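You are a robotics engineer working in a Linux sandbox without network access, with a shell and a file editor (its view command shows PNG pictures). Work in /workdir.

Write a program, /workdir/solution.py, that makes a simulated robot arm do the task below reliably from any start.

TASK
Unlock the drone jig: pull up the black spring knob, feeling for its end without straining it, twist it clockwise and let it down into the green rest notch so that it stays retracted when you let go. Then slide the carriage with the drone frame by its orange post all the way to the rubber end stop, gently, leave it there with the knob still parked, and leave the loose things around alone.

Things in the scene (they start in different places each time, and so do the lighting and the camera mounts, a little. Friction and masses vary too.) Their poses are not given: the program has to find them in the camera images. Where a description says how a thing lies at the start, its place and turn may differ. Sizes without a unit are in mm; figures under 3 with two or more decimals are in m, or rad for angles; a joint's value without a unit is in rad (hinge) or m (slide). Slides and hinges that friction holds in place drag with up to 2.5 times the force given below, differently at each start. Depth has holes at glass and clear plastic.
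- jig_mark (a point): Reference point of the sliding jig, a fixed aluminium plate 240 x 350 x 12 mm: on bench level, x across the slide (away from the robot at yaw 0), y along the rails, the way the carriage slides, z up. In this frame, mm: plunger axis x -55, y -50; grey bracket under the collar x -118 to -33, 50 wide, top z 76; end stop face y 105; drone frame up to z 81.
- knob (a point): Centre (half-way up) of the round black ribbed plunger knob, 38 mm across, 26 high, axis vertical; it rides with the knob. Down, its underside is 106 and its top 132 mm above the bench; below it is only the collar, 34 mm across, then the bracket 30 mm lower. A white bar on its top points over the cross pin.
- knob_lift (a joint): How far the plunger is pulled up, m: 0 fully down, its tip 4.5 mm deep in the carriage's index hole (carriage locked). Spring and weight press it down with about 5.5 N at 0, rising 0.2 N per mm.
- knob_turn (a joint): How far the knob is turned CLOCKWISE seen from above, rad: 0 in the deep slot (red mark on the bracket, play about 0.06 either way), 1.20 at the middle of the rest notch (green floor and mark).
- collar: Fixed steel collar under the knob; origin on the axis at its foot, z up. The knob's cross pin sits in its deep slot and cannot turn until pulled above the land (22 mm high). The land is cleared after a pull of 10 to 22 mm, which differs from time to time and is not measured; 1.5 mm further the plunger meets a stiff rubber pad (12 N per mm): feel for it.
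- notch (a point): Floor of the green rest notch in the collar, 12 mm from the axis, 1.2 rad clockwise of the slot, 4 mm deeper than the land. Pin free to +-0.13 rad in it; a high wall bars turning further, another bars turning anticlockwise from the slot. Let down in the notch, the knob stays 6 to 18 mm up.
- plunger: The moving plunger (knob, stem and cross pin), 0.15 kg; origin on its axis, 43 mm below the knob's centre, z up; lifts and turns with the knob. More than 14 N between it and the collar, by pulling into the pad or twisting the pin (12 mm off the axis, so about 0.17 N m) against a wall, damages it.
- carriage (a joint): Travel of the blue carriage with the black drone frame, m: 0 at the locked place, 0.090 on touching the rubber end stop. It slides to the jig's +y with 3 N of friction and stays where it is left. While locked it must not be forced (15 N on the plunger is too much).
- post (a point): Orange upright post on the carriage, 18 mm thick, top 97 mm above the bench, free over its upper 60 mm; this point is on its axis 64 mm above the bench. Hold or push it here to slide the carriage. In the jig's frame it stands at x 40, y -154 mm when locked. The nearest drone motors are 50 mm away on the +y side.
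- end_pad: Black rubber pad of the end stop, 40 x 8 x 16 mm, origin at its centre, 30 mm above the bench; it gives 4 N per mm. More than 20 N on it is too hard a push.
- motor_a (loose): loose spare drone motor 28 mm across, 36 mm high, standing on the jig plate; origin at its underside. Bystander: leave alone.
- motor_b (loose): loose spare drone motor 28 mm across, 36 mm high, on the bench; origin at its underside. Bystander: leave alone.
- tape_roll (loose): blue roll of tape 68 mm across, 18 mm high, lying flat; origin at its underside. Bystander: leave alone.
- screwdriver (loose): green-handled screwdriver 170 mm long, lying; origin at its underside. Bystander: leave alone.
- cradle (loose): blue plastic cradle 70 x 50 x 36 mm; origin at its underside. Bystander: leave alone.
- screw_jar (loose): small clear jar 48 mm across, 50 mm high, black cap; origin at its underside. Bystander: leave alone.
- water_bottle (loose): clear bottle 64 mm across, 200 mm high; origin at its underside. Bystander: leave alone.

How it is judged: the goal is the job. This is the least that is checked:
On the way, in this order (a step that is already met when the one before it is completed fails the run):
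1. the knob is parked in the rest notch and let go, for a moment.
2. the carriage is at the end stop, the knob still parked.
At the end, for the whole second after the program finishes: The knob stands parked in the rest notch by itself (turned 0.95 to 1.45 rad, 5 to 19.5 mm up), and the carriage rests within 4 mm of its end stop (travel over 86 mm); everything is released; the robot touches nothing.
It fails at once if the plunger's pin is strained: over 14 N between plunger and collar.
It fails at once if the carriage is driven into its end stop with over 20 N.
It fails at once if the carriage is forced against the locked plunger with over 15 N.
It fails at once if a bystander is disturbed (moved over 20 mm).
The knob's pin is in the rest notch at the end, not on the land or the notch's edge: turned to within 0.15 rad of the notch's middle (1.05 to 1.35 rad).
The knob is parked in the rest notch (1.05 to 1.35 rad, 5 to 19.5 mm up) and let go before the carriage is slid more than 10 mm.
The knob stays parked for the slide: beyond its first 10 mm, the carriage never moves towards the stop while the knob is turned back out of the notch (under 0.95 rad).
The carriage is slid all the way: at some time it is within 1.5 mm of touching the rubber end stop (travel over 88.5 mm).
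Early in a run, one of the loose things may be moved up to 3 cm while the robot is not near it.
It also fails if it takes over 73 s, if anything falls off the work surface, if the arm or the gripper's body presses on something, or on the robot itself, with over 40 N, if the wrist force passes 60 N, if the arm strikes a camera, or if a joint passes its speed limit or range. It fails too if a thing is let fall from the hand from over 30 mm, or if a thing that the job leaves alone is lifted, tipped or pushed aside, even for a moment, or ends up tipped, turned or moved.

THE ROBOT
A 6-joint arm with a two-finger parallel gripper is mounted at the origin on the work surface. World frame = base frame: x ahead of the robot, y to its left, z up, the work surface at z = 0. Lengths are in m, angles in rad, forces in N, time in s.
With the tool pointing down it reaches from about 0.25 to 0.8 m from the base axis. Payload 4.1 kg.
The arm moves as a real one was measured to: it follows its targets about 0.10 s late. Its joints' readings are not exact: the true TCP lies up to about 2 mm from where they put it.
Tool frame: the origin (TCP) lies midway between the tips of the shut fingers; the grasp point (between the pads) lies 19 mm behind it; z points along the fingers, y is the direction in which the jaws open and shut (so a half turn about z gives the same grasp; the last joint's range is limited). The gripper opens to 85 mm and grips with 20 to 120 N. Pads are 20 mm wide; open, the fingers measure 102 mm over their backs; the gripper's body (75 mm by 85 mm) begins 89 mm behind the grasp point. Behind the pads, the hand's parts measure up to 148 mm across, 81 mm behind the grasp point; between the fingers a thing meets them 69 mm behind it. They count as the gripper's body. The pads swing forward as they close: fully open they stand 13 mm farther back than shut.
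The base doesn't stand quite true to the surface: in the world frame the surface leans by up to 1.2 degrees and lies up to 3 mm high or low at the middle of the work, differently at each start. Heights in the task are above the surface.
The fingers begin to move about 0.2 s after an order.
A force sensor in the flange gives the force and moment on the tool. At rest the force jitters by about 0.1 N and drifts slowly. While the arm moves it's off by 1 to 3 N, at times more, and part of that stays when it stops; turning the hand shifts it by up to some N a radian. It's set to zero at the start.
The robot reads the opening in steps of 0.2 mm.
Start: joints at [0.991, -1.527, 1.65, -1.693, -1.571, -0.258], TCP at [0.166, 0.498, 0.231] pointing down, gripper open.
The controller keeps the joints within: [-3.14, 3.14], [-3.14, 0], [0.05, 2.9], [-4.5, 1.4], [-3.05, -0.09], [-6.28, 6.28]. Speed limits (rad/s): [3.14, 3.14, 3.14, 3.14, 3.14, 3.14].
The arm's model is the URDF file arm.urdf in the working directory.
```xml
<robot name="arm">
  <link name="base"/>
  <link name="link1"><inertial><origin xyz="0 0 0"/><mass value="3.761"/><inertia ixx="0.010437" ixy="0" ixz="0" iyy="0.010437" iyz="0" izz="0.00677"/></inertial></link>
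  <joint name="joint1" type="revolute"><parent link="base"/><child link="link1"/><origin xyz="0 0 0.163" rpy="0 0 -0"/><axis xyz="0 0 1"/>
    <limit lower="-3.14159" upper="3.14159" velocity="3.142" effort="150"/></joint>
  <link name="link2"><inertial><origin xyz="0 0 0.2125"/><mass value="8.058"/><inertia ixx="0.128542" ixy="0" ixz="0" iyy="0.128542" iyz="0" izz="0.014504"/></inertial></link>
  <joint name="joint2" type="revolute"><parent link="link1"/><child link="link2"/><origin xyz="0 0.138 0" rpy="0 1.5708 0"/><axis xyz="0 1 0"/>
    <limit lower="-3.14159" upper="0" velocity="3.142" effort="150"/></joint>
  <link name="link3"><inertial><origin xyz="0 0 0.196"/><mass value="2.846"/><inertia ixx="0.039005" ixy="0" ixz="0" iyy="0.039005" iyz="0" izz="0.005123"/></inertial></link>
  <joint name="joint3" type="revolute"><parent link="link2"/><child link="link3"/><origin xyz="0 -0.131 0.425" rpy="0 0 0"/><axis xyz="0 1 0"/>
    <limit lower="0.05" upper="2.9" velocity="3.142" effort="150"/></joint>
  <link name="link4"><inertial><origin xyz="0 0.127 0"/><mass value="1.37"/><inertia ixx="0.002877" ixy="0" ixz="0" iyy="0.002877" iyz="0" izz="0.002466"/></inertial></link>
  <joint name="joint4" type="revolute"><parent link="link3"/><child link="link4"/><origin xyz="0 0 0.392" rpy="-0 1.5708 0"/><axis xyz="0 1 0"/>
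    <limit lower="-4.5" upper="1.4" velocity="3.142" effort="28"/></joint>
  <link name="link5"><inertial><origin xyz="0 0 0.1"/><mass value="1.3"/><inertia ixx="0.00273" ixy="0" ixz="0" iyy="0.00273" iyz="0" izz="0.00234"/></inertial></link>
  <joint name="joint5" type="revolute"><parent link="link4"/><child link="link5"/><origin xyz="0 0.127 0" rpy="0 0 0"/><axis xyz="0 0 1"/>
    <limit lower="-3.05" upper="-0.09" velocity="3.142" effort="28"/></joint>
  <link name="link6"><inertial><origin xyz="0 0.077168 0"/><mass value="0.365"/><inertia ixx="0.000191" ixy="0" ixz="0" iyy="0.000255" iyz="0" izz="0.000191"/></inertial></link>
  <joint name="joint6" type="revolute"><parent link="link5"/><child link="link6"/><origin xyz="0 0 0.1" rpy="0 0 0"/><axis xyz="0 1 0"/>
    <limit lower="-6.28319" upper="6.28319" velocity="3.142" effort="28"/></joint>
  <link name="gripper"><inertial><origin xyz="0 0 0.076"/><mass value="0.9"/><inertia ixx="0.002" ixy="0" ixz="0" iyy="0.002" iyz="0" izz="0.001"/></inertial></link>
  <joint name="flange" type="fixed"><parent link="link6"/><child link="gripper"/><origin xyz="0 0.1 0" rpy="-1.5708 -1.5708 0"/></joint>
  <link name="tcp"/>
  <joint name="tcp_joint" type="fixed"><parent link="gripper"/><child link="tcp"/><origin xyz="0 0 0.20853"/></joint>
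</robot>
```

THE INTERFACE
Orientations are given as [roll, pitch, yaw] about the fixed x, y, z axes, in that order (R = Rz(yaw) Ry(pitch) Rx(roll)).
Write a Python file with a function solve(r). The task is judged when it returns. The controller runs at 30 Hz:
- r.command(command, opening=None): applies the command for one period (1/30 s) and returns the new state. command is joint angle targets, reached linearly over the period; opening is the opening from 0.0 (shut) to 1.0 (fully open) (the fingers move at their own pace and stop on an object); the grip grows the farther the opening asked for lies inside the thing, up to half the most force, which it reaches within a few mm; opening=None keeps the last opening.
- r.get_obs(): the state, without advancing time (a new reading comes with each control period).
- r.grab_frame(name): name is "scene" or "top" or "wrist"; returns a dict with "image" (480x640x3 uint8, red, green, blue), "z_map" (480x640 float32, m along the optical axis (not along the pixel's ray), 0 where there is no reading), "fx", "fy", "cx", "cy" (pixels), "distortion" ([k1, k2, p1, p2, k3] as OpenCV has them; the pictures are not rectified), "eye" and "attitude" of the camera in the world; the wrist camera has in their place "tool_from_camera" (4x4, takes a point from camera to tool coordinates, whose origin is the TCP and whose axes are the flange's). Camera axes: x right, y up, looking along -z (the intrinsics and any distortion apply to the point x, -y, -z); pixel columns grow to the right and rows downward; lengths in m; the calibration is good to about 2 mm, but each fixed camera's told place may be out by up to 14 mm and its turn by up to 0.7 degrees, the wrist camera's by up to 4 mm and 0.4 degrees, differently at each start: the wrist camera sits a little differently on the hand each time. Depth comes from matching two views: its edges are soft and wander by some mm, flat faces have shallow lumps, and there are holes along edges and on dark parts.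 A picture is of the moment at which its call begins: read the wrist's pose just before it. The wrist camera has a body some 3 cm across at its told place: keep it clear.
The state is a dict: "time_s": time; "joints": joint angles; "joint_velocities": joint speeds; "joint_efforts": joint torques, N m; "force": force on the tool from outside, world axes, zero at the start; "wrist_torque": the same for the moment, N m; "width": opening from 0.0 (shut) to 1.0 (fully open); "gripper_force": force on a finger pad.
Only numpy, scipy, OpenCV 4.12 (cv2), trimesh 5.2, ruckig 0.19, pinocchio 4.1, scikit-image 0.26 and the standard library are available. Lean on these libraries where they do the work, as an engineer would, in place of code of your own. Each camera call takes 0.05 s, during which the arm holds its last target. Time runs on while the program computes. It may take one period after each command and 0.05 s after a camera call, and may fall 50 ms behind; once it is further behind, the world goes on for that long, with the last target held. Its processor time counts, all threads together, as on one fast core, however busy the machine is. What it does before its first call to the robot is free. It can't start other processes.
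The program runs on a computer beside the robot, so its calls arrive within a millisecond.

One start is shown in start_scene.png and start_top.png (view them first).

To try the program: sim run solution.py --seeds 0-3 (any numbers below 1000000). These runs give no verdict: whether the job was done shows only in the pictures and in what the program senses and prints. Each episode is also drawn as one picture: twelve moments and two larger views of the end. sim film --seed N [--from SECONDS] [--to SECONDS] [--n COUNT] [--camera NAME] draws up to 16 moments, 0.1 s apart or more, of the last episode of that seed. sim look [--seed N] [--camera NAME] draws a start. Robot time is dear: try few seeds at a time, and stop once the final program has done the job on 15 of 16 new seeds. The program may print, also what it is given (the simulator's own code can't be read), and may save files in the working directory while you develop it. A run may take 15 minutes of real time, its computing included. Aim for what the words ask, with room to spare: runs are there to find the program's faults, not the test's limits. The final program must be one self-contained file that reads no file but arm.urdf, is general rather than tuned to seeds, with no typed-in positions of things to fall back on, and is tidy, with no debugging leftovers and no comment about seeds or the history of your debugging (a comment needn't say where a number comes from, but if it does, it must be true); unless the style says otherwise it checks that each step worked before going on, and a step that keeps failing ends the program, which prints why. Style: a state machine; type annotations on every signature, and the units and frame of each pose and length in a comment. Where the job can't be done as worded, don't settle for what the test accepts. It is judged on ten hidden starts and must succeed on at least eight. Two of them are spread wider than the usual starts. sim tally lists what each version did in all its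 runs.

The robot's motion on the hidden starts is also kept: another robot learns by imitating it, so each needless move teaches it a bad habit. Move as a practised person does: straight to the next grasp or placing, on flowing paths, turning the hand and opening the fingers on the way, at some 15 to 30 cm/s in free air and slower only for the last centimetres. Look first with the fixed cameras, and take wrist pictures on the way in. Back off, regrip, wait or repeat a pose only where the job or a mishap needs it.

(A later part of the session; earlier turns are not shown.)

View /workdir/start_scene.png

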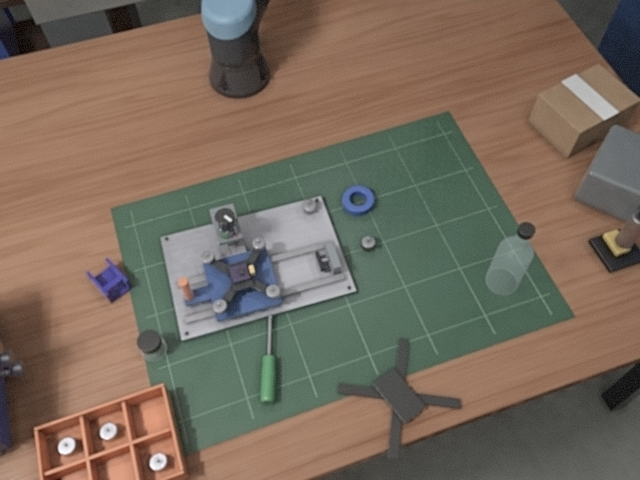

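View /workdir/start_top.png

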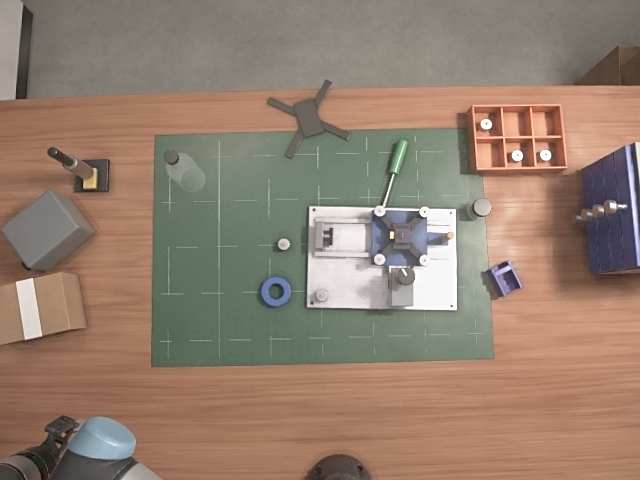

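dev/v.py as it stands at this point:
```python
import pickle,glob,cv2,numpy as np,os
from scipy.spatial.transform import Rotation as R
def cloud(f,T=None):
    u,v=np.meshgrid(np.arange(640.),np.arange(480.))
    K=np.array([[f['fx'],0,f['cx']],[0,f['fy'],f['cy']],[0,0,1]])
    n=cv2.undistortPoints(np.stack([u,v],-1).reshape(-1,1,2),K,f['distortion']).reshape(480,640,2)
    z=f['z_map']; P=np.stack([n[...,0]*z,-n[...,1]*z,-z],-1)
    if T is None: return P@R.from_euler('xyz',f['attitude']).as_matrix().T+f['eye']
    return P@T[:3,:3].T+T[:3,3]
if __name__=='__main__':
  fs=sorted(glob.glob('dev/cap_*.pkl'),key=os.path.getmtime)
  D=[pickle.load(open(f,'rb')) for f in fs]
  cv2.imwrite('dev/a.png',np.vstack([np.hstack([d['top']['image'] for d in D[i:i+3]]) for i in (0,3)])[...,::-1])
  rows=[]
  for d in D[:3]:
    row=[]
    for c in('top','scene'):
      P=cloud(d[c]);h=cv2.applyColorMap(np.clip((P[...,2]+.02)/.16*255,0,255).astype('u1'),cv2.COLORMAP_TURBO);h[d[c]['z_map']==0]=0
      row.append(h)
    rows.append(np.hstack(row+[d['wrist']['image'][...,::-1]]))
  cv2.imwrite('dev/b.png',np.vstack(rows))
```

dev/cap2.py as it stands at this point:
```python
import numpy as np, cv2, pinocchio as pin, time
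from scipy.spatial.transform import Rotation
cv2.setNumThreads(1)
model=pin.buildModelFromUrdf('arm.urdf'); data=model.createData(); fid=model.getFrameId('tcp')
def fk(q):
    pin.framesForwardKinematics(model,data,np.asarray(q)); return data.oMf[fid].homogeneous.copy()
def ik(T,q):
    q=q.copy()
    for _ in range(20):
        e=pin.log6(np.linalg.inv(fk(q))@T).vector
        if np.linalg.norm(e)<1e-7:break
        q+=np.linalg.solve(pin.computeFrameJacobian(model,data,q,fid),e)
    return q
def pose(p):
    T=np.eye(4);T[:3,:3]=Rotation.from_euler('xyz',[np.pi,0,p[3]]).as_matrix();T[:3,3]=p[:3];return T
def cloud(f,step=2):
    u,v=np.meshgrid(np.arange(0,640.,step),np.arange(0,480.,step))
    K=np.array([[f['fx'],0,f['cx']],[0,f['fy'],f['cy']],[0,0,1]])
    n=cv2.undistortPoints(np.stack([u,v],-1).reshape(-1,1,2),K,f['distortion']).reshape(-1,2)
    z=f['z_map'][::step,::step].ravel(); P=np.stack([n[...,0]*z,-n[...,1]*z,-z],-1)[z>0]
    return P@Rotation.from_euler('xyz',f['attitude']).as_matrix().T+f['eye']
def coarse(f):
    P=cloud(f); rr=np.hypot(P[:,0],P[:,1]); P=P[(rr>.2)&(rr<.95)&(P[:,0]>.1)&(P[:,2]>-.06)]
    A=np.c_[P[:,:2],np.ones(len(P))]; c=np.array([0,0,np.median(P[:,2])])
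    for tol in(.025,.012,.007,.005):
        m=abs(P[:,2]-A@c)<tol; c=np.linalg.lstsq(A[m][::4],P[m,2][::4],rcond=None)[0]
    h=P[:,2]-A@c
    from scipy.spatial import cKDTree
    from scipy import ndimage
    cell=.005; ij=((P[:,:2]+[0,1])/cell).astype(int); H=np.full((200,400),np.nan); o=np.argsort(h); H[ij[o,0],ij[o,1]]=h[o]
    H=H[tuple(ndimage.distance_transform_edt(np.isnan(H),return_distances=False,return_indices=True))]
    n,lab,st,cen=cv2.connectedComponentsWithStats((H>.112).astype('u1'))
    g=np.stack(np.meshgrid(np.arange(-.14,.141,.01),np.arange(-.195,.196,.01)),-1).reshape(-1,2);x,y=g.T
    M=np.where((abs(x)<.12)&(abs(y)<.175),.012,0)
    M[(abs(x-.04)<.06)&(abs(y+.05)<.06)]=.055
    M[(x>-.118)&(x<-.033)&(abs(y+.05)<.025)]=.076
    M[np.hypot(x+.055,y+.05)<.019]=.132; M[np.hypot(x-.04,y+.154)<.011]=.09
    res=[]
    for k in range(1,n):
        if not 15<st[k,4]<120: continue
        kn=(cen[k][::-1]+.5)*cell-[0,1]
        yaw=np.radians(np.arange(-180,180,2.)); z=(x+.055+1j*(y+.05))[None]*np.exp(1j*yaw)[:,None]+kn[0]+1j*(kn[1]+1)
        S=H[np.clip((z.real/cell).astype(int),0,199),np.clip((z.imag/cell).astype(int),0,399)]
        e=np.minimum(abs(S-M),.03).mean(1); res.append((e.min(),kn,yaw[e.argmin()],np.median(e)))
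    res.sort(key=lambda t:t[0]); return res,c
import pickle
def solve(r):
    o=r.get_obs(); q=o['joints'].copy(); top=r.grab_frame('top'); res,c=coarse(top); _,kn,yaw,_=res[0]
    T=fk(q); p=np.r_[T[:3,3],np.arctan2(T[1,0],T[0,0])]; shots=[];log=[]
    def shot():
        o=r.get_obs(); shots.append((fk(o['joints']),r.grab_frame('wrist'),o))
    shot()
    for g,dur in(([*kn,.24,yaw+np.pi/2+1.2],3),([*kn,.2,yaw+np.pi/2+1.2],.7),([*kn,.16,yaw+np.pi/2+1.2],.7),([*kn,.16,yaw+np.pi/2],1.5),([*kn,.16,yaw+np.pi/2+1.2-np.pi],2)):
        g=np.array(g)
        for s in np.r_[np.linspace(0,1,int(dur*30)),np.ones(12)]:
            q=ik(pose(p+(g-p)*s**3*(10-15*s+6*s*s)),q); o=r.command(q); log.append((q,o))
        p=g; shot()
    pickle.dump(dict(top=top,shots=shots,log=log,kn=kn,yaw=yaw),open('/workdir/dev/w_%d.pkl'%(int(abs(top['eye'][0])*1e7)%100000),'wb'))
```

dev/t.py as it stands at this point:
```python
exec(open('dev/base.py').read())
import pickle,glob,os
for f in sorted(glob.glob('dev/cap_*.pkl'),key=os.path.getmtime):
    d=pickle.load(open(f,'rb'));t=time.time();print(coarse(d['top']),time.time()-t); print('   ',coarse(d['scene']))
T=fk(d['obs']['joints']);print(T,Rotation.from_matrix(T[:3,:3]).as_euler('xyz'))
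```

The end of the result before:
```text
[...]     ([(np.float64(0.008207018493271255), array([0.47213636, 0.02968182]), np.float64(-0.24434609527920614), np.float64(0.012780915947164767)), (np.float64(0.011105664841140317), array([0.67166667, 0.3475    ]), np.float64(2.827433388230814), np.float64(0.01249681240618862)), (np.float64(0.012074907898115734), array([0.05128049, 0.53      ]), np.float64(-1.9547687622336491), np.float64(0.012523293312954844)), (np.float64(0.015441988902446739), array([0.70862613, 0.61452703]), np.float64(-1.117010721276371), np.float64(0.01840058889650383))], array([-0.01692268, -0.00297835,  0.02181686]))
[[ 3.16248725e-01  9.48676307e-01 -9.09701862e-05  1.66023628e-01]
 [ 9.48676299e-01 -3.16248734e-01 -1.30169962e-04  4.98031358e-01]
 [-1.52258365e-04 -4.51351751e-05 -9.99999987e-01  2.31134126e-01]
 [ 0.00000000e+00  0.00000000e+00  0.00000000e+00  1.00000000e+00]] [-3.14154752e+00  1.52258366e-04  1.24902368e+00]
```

```bash
cd /workdir; python - <<'E'
s=open('dev/cap2.py').read()
a=s.index('    for g,dur in(');b=s.index('\n',a)
s=s[:a]+"    po=kn+Rotation.from_euler('z',yaw).apply([.095,-.104,0])[:2]\n    for g,dur in(([*kn,.24,yaw-np.pi/2+1.2],3),([*kn,.2,yaw-np.pi/2+1.2],.7),([*kn,.16,yaw-np.pi/2+1.2],.7),([*kn,.16,yaw-np.pi/2],1.2),([*po,.14,yaw-np.pi/2],1)):"+s[b:]
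open('dev/cap2.py','w').write(s)
E
sim run dev/cap2.py --seeds 0-2; cat > dev/v2.py <<'E'
import pickle,glob,cv2,numpy as np,os
from v import cloud
D=[pickle.load(open(f,'rb')) for f in sorted(glob.glob('dev/w_*.pkl'))]
rows=[np.hstack([d['shots'][i][1]['image'][...,::-1] for i in(1,3,5)]) for d in D[:2]]
row=[]
for i in(1,3,5):
    T,f,o=D[0]['shots'][i];P=cloud(f,T@f['tool_from_camera']);h=cv2.applyColorMap(np.clip((P[...,2]+.02)/.22*255,0,255).astype('u1'),cv2.COLORMAP_TURBO);h[f['z_map']==0]=0;row.append(h)
cv2.imwrite('dev/a.png',np.vstack(rows+[np.hstack(row)]))
cv2.imwrite('dev/b.png',np.vstack([cv2.resize(d['shots'][0][1]['image'][270:440,160:620,::-1],None,fx=3.5,fy=3.5,interpolation=cv2.INTER_CUBIC) for d in D]))
E
python dev/v2.py
```

View /workdir/dev/a.png

View /workdir/dev/b.png

```text
seed 0: ran (10.25 s)
  peaks (forces smoothed over 0.04 s; joint_speed as a share of its limit): {'wrist_N': 1.04, 'joint_speed': 0.6}
seed 1: ran (10.25 s)
  peaks (forces smoothed over 0.04 s; joint_speed as a share of its limit): {'wrist_N': 1.04, 'joint_speed': 0.6}
seed 2: ran (10.25 s)
  peaks (forces smoothed over 0.04 s; joint_speed as a share of its limit): {'wrist_N': 1.04, 'joint_speed': 0.6}
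seed 0 drawn, picture: /workdir/pics/film_9_0.png
seed 1 drawn, picture: /workdir/pics/film_9_1.png
seed 2 drawn, picture: /workdir/pics/film_9_2.png
3 run
```

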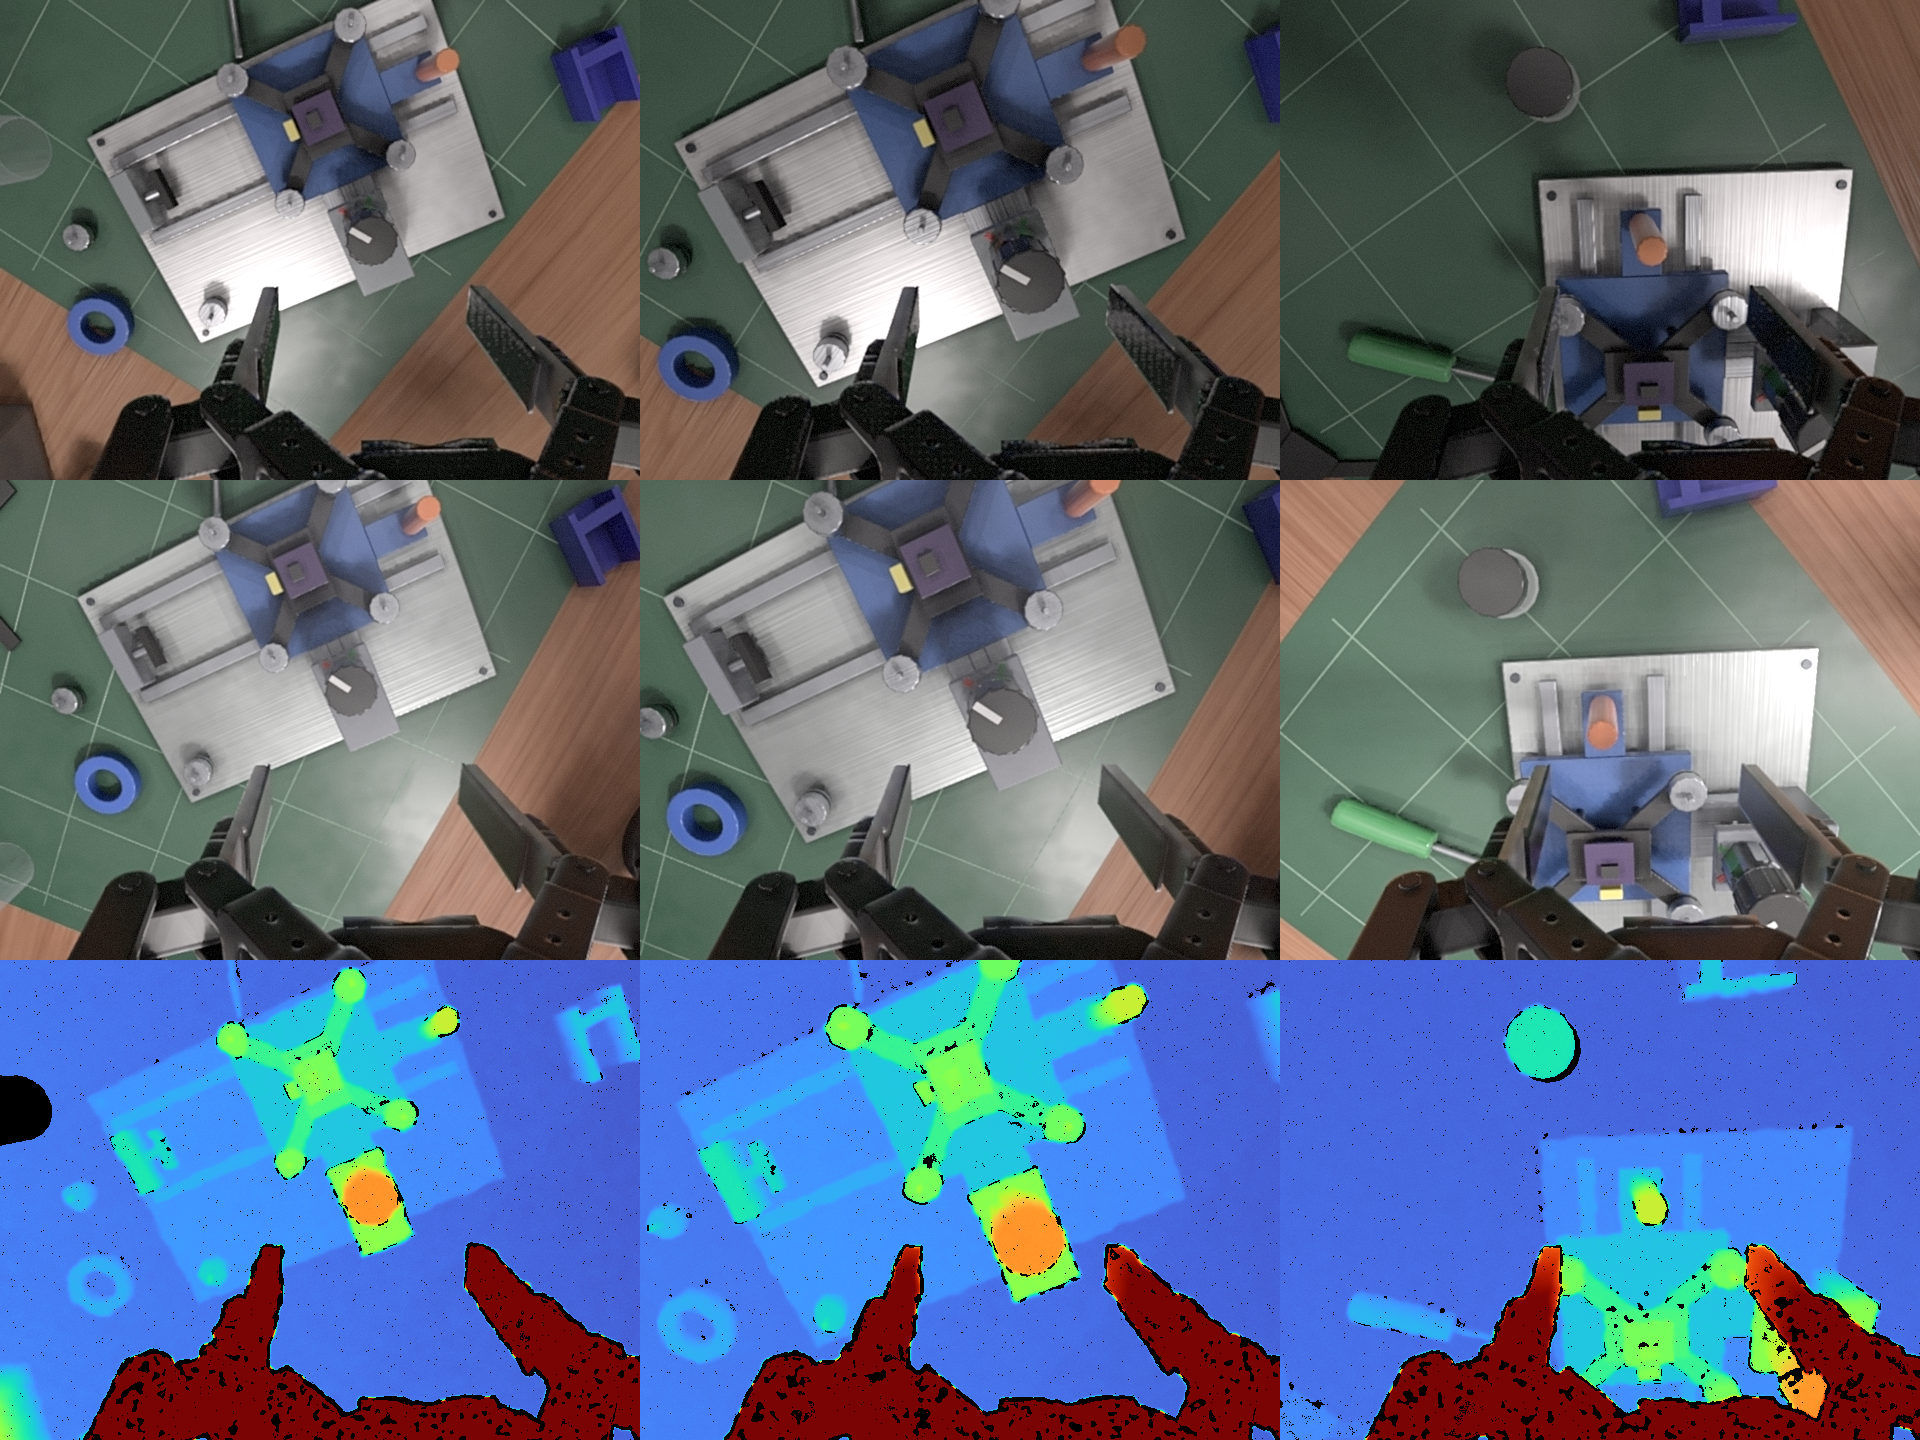

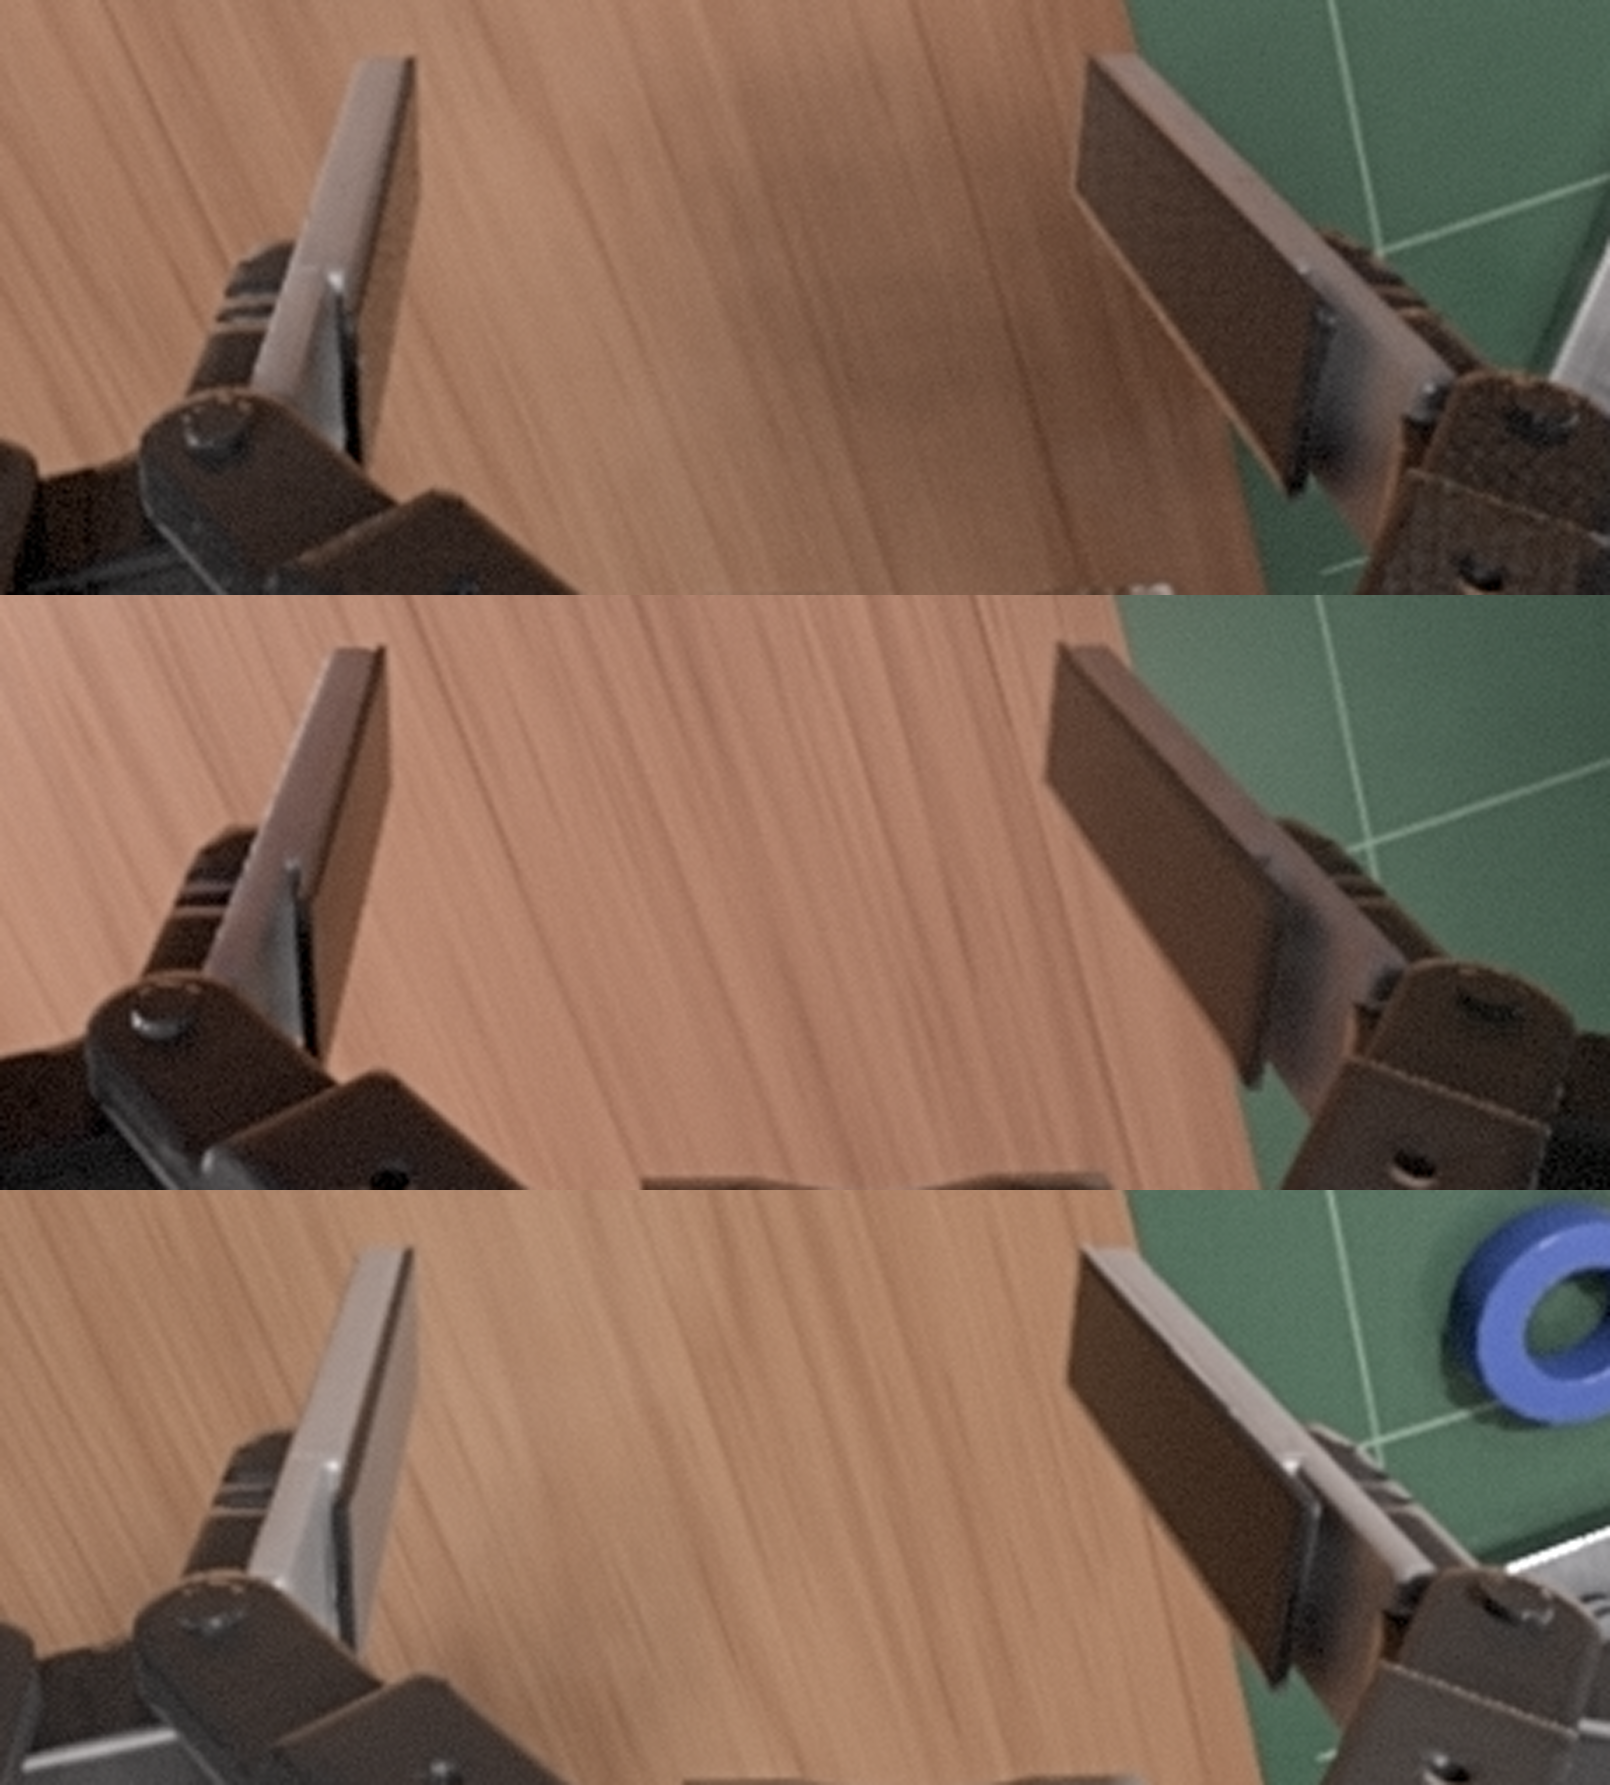

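```bash
cd /workdir; python -c "import matplotlib" ; cat > dev/t2.py <<'E'
exec(open('dev/base.py').read())
import pickle,glob,sys
sys.path.insert(0,'dev'); from v import cloud as cl
from scipy import ndimage, optimize
np.set_printoptions(precision=2,suppress=True,linewidth=170)
def proj(f,T,P):
    c=(P-T[:3,3])@T[:3,:3]; n=np.stack([c[:,0]/-c[:,2],c[:,1]/c[:,2]],-1); n=n*(1+f['distortion'][0]*(n**2).sum(1))[:,None]
    return n*[f['fx'],f['fy']]+[f['cx'],f['cy']]
def pads(w=.011,g=.0425,th=.0075,z0=-.013):
    S=[]
    for s in(-1,1):
        y=s*g
        S+=[((w,y,z0),(-w,y,z0),12),((-w,y,z0),(-w,y,z0-.035),12),((w,y,z0),(w,y+s*th,z0),8),((w,y+s*th,z0),(w,y+s*th,z0-.03),12)]
    P=[];D=[]
    for a,b,n in S:
        a=np.array(a);b=np.array(b)
        for t in np.linspace(.15,.85,n):P.append(a+t*(b-a));D.append((b-a)/np.linalg.norm(b-a))
    return np.array(P),np.array(D)
def score(f,G,T,P,D):
    u=proj(f,T,P);t=proj(f,T,P+D*1e-4)-u;t/=np.linalg.norm(t,axis=1)[:,None]
    s=[ndimage.map_coordinates(G[0][...,c],u.T[::-1],order=1)*t[:,1]-ndimage.map_coordinates(G[1][...,c],u.T[::-1],order=1)*t[:,0] for c in range(3)]
    return np.sqrt(np.linalg.norm(s,axis=0)).mean()
ims=[]
for fn in sorted(glob.glob('dev/cap_*.pkl')):
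    f=pickle.load(open(fn,'rb'))['wrist'];T=f['tool_from_camera'];I=cv2.GaussianBlur(f['image'].astype('f4'),(0,0),.8);G=[cv2.Sobel(I,-1,1,0),cv2.Sobel(I,-1,0,1)]
    P,D=pads(); gr=np.mgrid[-4:4.1:1,-4:4.1:1,-4:4.1:2].reshape(3,-1).T
    x=max(gr,key=lambda x:score(f,G,T,P+x/1e3,D))
    r=optimize.minimize(lambda x:-score(f,G,T,P+x/1e3,D),x,method='Nelder-Mead',options=dict(initial_simplex=x+np.r_[np.zeros((1,3)),np.eye(3)*.5]))
    def c(x):
        P,D=pads(w=x[3]/1e3,th=x[4]/1e3);return -score(f,G,T,P+x[:3]/1e3,D)
    x=np.r_[r.x,11,7.5];r2=optimize.minimize(c,x,method='Nelder-Mead',options=dict(initial_simplex=x+np.r_[np.zeros((1,5)),-np.eye(5)*.5]))
    C=cl(f,T)-r2.x[:3]/1e3; m=(abs(C[...,0])<.006)&(abs(C[...,1]-.0425)<.006)&(abs(C[...,2]+.032)<.012)
    print(fn,r.x,r.fun,r2.x,r2.fun,np.median(C[m][:,1])*1e3)
    P,D=pads(w=r2.x[3]/1e3,th=r2.x[4]/1e3)
    im=cv2.resize(f['image'][270:420,220:570,::-1],None,fx=2.7,fy=2.7,interpolation=cv2.INTER_CUBIC)
    for u in proj(f,T,P+r2.x[:3]/1e3):cv2.circle(im,tuple(np.round((u-[220,270]+.5)*2.7-.5).astype(int)),1,(0,255,255),-1)
    ims.append(im)
cv2.imwrite('dev/a.png',np.vstack([np.hstack(ims[i:i+2]) for i in(0,2,4)]))
d=pickle.load(open(sorted(glob.glob('dev/w_*.pkl'))[0],'rb'))
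for q,o in d['log'][:100:5]+d['log'][100:135]+d['log'][135::4]: print('%.2f'%o['time_s'],fk(q)[:3,3]*1e3,fk(o['joints'])[:3,3]*1e3,o['force'],o['wrist_torque']*1e3)
E
python dev/t2.py
```

View /workdir/dev/a.png

```text
dev/cap_13576.pkl [-4.48  2.06 -4.61] -10.129854602100744 [-3.17  2.1  -4.57  9.97  7.11] -11.500806248338966 42.536843487425045
dev/cap_41771.pkl [-4.07 -1.86 -3.46] -11.488363319731496 [-2.07 -1.51 -3.62  9.45  6.25] -14.891050001039234 42.754857797663824
dev/cap_75456.pkl [-2.74  1.83 -2.95] -8.963011689674152 [-3.47  1.83 -2.73  9.54  6.35] -12.827663335440558 43.02801607286018
dev/cap_80921.pkl [ 0.22  1.82 -1.17] -10.642597619317074 [ 1.85  2.04 -1.05  9.38  7.29] -12.738302741369358 42.77837095976408
dev/cap_8890.pkl [-1.53  1.18  0.19] -11.331025972358265 [-0.15  1.1  -0.51 10.14  6.71] -14.041558500117135 43.32291060219386
dev/cap_91398.pkl [-3.21  1.87 -2.04] -9.728224550058219 [-2.92  1.78 -2.41 10.88  7.35] -9.756248529807767 42.401971349141796
0.13 [166.04 498.01 231.13] [166.03 498.05 231.17] [-0.2  -0.2   0.19] [5.29 7.34 1.86]
0.30 [166.49 497.46 231.14] [166.12 497.91 231.13] [-0.34 -0.09  0.05] [-3.81 15.56 -7.59]
0.47 [169.35 493.93 231.24] [167.55 496.15 231.17] [-0.71  0.33 -0.31] [11.47 24.79  6.03]
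0.63 [176.21 485.47 231.45] [172.17 490.39 231.26] [-0.52  0.96 -0.5 ] [49.19 33.37 -4.57]
0.80 [187.91 471.05 231.83] [181.28 479.25 231.61] [-0.45  0.79 -0.25] [38.13 29.11  5.4 ]
0.97 [204.61 450.46 232.36] [195.34 461.92 232.02] [-0.34 -0.29 -0.76] [43.32 12.33 -6.55]
1.13 [225.93 424.16 233.04] [214.32 438.66 232.69] [ 1.59  0.64 -0.39] [ 36.14 -21.83 -13.78]
1.30 [251.06 393.18 233.84] [237.49 410.09 233.43] [ 0.83 -0.77 -0.32] [ -2.77 -44.27 -21.7 ]
1.47 [278.86 358.91 234.73] [264.04 377.49 234.28] [ 2.68 -1.39 -0.34] [-49.57 -61.73 -22.15]
1.63 [307.96 323.02 235.66] [292.6  342.36 235.22] [ 3.39 -2.69  1.01] [ -95.25 -101.7   -30.04]
1.80 [336.92 287.32 236.58] [321.74 306.44 236.15] [ 3.   -3.32 -0.4 ] [-144.69 -120.48  -44.32]
1.97 [364.28 253.58 237.46] [350.03 271.51 237.03] [ 4.69 -5.52 -0.28] [-169.21 -130.15  -62.55]
2.13 [388.74 223.43 238.24] [376.12 239.3  237.82] [ 3.35 -5.64  0.42] [-214.15 -135.94  -67.42]
2.30 [409.19 198.21 238.89] [398.71 211.34 238.54] [ 3.23 -5.78  0.48] [-262.02 -137.13  -76.48]
2.47 [424.9  178.84 239.39] [416.97 188.76 239.13] [ 3.17 -7.04 -0.01] [-284.27 -133.68  -67.51]
2.63 [435.6  165.65 239.73] [430.31 172.22 239.55] [ 2.79 -7.88 -0.  ] [-309.39 -120.05  -85.19]
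2.80 [441.57 158.28 239.92] [438.73 161.79 239.85] [ 3.03 -8.15 -0.55] [-319.19 -108.17  -75.62]
2.97 [443.79 155.55 239.99] [442.84 156.71 239.94] [ 2.51 -7.73  0.45] [-285.93  -97.49  -85.05]
3.13 [444.03 155.26 240.  ] [443.96 155.34 239.97] [ 2.39 -7.87 -0.54] [-282.98  -90.36  -88.47]
3.30 [444.03 155.26 240.  ] [444.04 155.26 240.02] [ 2.52 -7.95 -0.37] [-264.74  -84.91  -78.7 ]
3.47 [444.03 155.26 240.  ] [444.02 155.24 239.99] [ 2.28 -7.84 -0.5 ] [-287.88  -73.46  -80.55]
3.50 [444.03 155.26 240.  ] [444.03 155.28 240.  ] [ 2.58 -7.86 -0.23] [-286.81  -80.49  -83.48]
3.58 [444.03 155.26 240.  ] [444.04 155.25 239.99] [ 2.53 -8.24 -0.17] [-276.25  -80.02  -84.82]
3.62 [444.03 155.26 239.95] [444.02 155.25 239.98] [ 2.39 -7.91 -0.18] [-283.25  -83.55  -74.44]
3.65 [444.03 155.26 239.66] [444.03 155.26 240.  ] [ 2.41 -7.89 -0.1 ] [-275.25  -88.33  -89.59]
3.68 [444.03 155.26 238.94] [444.05 155.25 239.92] [ 2.51 -7.82 -0.02] [-274.25  -73.95  -82.86]
3.72 [444.03 155.26 237.68] [444.06 155.26 239.67] [ 2.3  -7.87 -0.02] [-285.09  -84.76  -85.86]
3.75 [444.03 155.26 235.86] [444.1  155.25 239.09] [ 2.41 -7.88 -0.13] [-284.    -75.2   -78.89]
3.78 [444.03 155.26 233.48] [444.1  155.28 238.08] [ 2.3  -8.57  0.65] [-294.71  -67.31  -80.98]
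3.82 [444.03 155.26 230.59] [444.13 155.27 236.59] [ 3.08 -8.16  0.86] [-296.    -71.39  -95.75]
3.85 [444.03 155.26 227.3 ] [444.16 155.29 234.62] [ 2.45 -8.37  1.07] [-292.69  -81.6   -88.33]
3.88 [444.03 155.26 223.73] [444.18 155.3  232.13] [ 2.86 -8.38  0.67] [-281.6   -71.21  -91.04]
3.92 [444.03 155.26 220.  ] [444.16 155.26 229.17] [ 2.49 -7.9   0.02] [-289.82  -67.92  -80.55]
3.95 [444.03 155.26 216.27] [444.18 155.27 225.88] [ 2.34 -7.96  0.27] [-287.03  -73.24  -77.9 ]
3.98 [444.03 155.26 212.7 ] [444.15 155.27 222.36] [ 2.04 -8.04  0.9 ] [-277.71  -93.53  -76.31]
4.02 [444.03 155.26 209.41] [444.14 155.25 218.76] [ 1.98 -7.37  0.44] [-266.35  -95.17  -88.24]
4.05 [444.03 155.26 206.52] [444.06 155.27 215.18] [ 2.49 -8.21 -0.09] [-274.03  -98.87  -71.18]
4.08 [444.03 155.26 204.14] [444.01 155.24 211.82] [ 2.61 -8.83 -0.05] [-290.59 -101.36  -76.02]
4.12 [444.03 155.26 202.32] [443.99 155.26 208.79] [ 2.89 -8.94 -0.16] [-279.35  -81.05  -77.11]
4.15 [444.03 155.26 201.06] [443.93 155.26 206.15] [ 2.31 -8.09 -0.33] [-261.96  -85.45  -78.32]
4.18 [444.03 155.26 200.34] [443.93 155.23 203.98] [ 2.44 -8.71 -0.59] [-276.92  -89.67  -77.87]
4.22 [444.03 155.26 200.05] [443.89 155.24 202.36] [ 2.97 -8.36  0.07] [-280.92 -101.58  -79.46]
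4.25 [444.03 155.26 200.  ] [443.9  155.24 201.26] [ 2.79 -8.47  0.08] [-289.8  -112.58  -76.25]
4.28 [444.03 155.26 200.  ] [443.93 155.24 200.65] [ 2.6 -8.3 -0.5] [-286.67  -97.57  -81.32]
4.32 [444.03 155.26 200.  ] [443.94 155.26 200.27] [ 2.55 -8.02 -0.28] [-294.07  -94.16  -79.2 ]
4.35 [444.03 155.26 200.  ] [443.94 155.27 200.09] [ 2.38 -8.5  -0.13] [-274.45  -94.96  -69.35]
4.38 [444.03 155.26 200.  ] [444.   155.25 200.04] [ 2.35 -8.46 -0.2 ] [-295.96  -82.51  -83.89]
4.42 [444.03 155.26 200.  ] [444.   155.24 200.01] [ 2.42 -8.08 -0.09] [-279.03  -85.67  -73.96]
4.45 [444.03 155.26 200.  ] [444.01 155.28 200.01] [ 2.34 -8.16 -0.17] [-272.58  -84.14  -86.21]
4.48 [444.03 155.26 200.  ] [444.04 155.26 200.01] [ 2.27 -8.19 -0.13] [-292.71  -85.    -74.55]
4.52 [444.03 155.26 200.  ] [444.04 155.25 200.02] [ 2.21 -8.28 -0.27] [-294.98  -85.36  -75.33]
4.55 [444.03 155.26 200.  ] [444.04 155.23 200.01] [ 2.41 -8.15  0.09] [-274.01  -82.55  -84.52]
4.58 [444.03 155.26 200.  ] [444.04 155.23 199.98] [ 2.49 -8.2  -0.12] [-296.65  -84.58  -76.97]
4.62 [444.03 155.26 200.  ] [444.03 155.24 200.  ] [ 2.18 -8.53 -0.27] [-287.43  -77.29  -77.41]
4.65 [444.03 155.26 200.  ] [444.01 155.27 200.  ] [ 2.49 -8.07 -0.11] [-283.99  -84.6   -74.97]
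4.73 [444.03 155.26 200.  ] [444.02 155.26 200.01] [ 2.42 -8.46 -0.16] [-285.21  -77.68  -73.39]
4.87 [444.03 155.26 197.68] [444.09 155.24 199.66] [ 2.24 -8.51  0.47] [-289.47  -75.22  -85.5 ]
5.00 [444.03 155.26 187.3 ] [444.19 155.28 194.64] [ 2.49 -8.44  0.88] [-286.48  -82.64  -79.59]
5.13 [444.03 155.26 172.7 ] [444.15 155.28 182.31] [ 1.61 -8.55 -0.38] [-290.39 -101.46  -80.08]
5.27 [444.03 155.26 162.32] [444.   155.27 168.77] [ 2.93 -8.91 -0.08] [-277.86  -98.89  -92.34]
5.40 [444.03 155.26 160.  ] [443.93 155.24 161.29] [ 2.21 -7.87 -0.67] [-277.25  -87.95  -73.62]
5.53 [444.03 155.26 160.  ] [444.   155.25 160.05] [ 2.49 -8.52 -0.04] [-282.07  -98.25  -74.03]
5.67 [444.03 155.26 160.  ] [444.02 155.25 160.  ] [ 2.41 -8.4   0.5 ] [-290.51  -96.98  -79.95]
5.80 [444.03 155.26 160.  ] [444.01 155.27 160.  ] [ 2.35 -8.29  0.08] [-288.37  -83.15  -83.59]
5.98 [444.03 155.26 160.  ] [444.05 155.24 160.02] [ 2.24 -8.32  0.35] [-296.05  -76.22  -76.21]
6.12 [444.03 155.26 160.  ] [444.02 155.25 159.97] [ 2.23 -8.1   0.04] [-284.51  -88.27  -72.06]
6.25 [444.03 155.26 160.  ] [444.03 155.25 159.98] [ 1.43 -8.62  0.45] [-300.16  -73.67  -87.96]
6.38 [444.03 155.26 160.  ] [444.03 155.25 160.01] [ 1.07 -9.37  0.35] [-311.68  -47.    -79.36]
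6.52 [444.03 155.26 160.  ] [444.01 155.26 159.98] [ -0.72 -10.19  -0.28] [-325.3    -8.37  -83.91]
6.65 [444.03 155.26 160.  ] [444.03 155.26 160.  ] [-0.35 -9.93 -0.  ] [-327.65   17.26  -86.44]
6.78 [444.03 155.26 160.  ] [444.04 155.27 160.  ] [-2.55 -9.89  0.26] [-336.51   63.27  -85.91]
6.92 [444.03 155.26 160.  ] [444.02 155.28 160.  ] [-3.4  -9.29  0.73] [-322.79   85.28  -83.2 ]
7.05 [444.03 155.26 160.  ] [444.02 155.26 159.99] [-2.99 -9.64  0.4 ] [-344.17  105.61  -82.97]
7.18 [444.03 155.26 160.  ] [444.03 155.25 159.97] [-3.37 -8.85  0.47] [-318.68  106.8   -69.39]
7.32 [444.03 155.26 160.  ] [444.05 155.26 160.02] [-3.08 -9.08  0.26] [-315.69  100.37  -68.46]
7.45 [444.03 155.26 160.  ] [444.02 155.24 160.  ] [-2.85 -9.14  0.46] [-320.3    95.49  -65.28]
7.63 [444.27 153.95 159.81] [444.03 155.15 159.96] [-3.06 -8.76  0.42] [-283.51  103.92  -73.65]
7.77 [446.44 142.14 158.11] [444.87 150.73 159.37] [-3.26 -7.64  0.2 ] [-176.56  123.42  -72.33]
7.90 [451.22 116.14 154.35] [448.04 133.96 156.98] [-3.28 -6.99  0.57] [-167.86  122.    -75.1 ]
8.03 [457.58  81.51 149.35] [453.52 104.71 152.73] [-3.24 -8.98 -0.38] [-242.15  118.98  -61.58]
8.17 [463.7   48.19 144.54] [459.96  70.08 147.76] [-4.1  -9.23  0.37] [-369.78  110.89  -71.38]
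8.30 [467.87  25.49 141.27] [465.32  40.   143.32] [-2.34 -9.97 -0.21] [-422.81   85.77  -79.95]
8.43 [469.41  17.12 140.06] [468.48  22.19 140.76] [ -3.36 -10.4   -0.06] [-444.57   80.46  -78.85]
8.57 [469.48  16.72 140.  ] [469.4   17.07 140.  ] [-2.86 -8.9  -0.13] [-344.85   92.22  -75.95]
8.70 [469.48  16.72 140.  ] [469.5   16.71 140.  ] [-3.01 -8.77 -0.13] [-307.38  113.11  -75.04]
8.83 [469.48  16.72 140.  ] [469.48  16.72 139.98] [-3.22 -8.88 -0.05] [-296.55   97.38  -81.91]
Traceback (most recent call last):
  File "<string>", line 1, in <module>
    import matplotlib
ModuleNotFoundError: No module named 'matplotlib'
```

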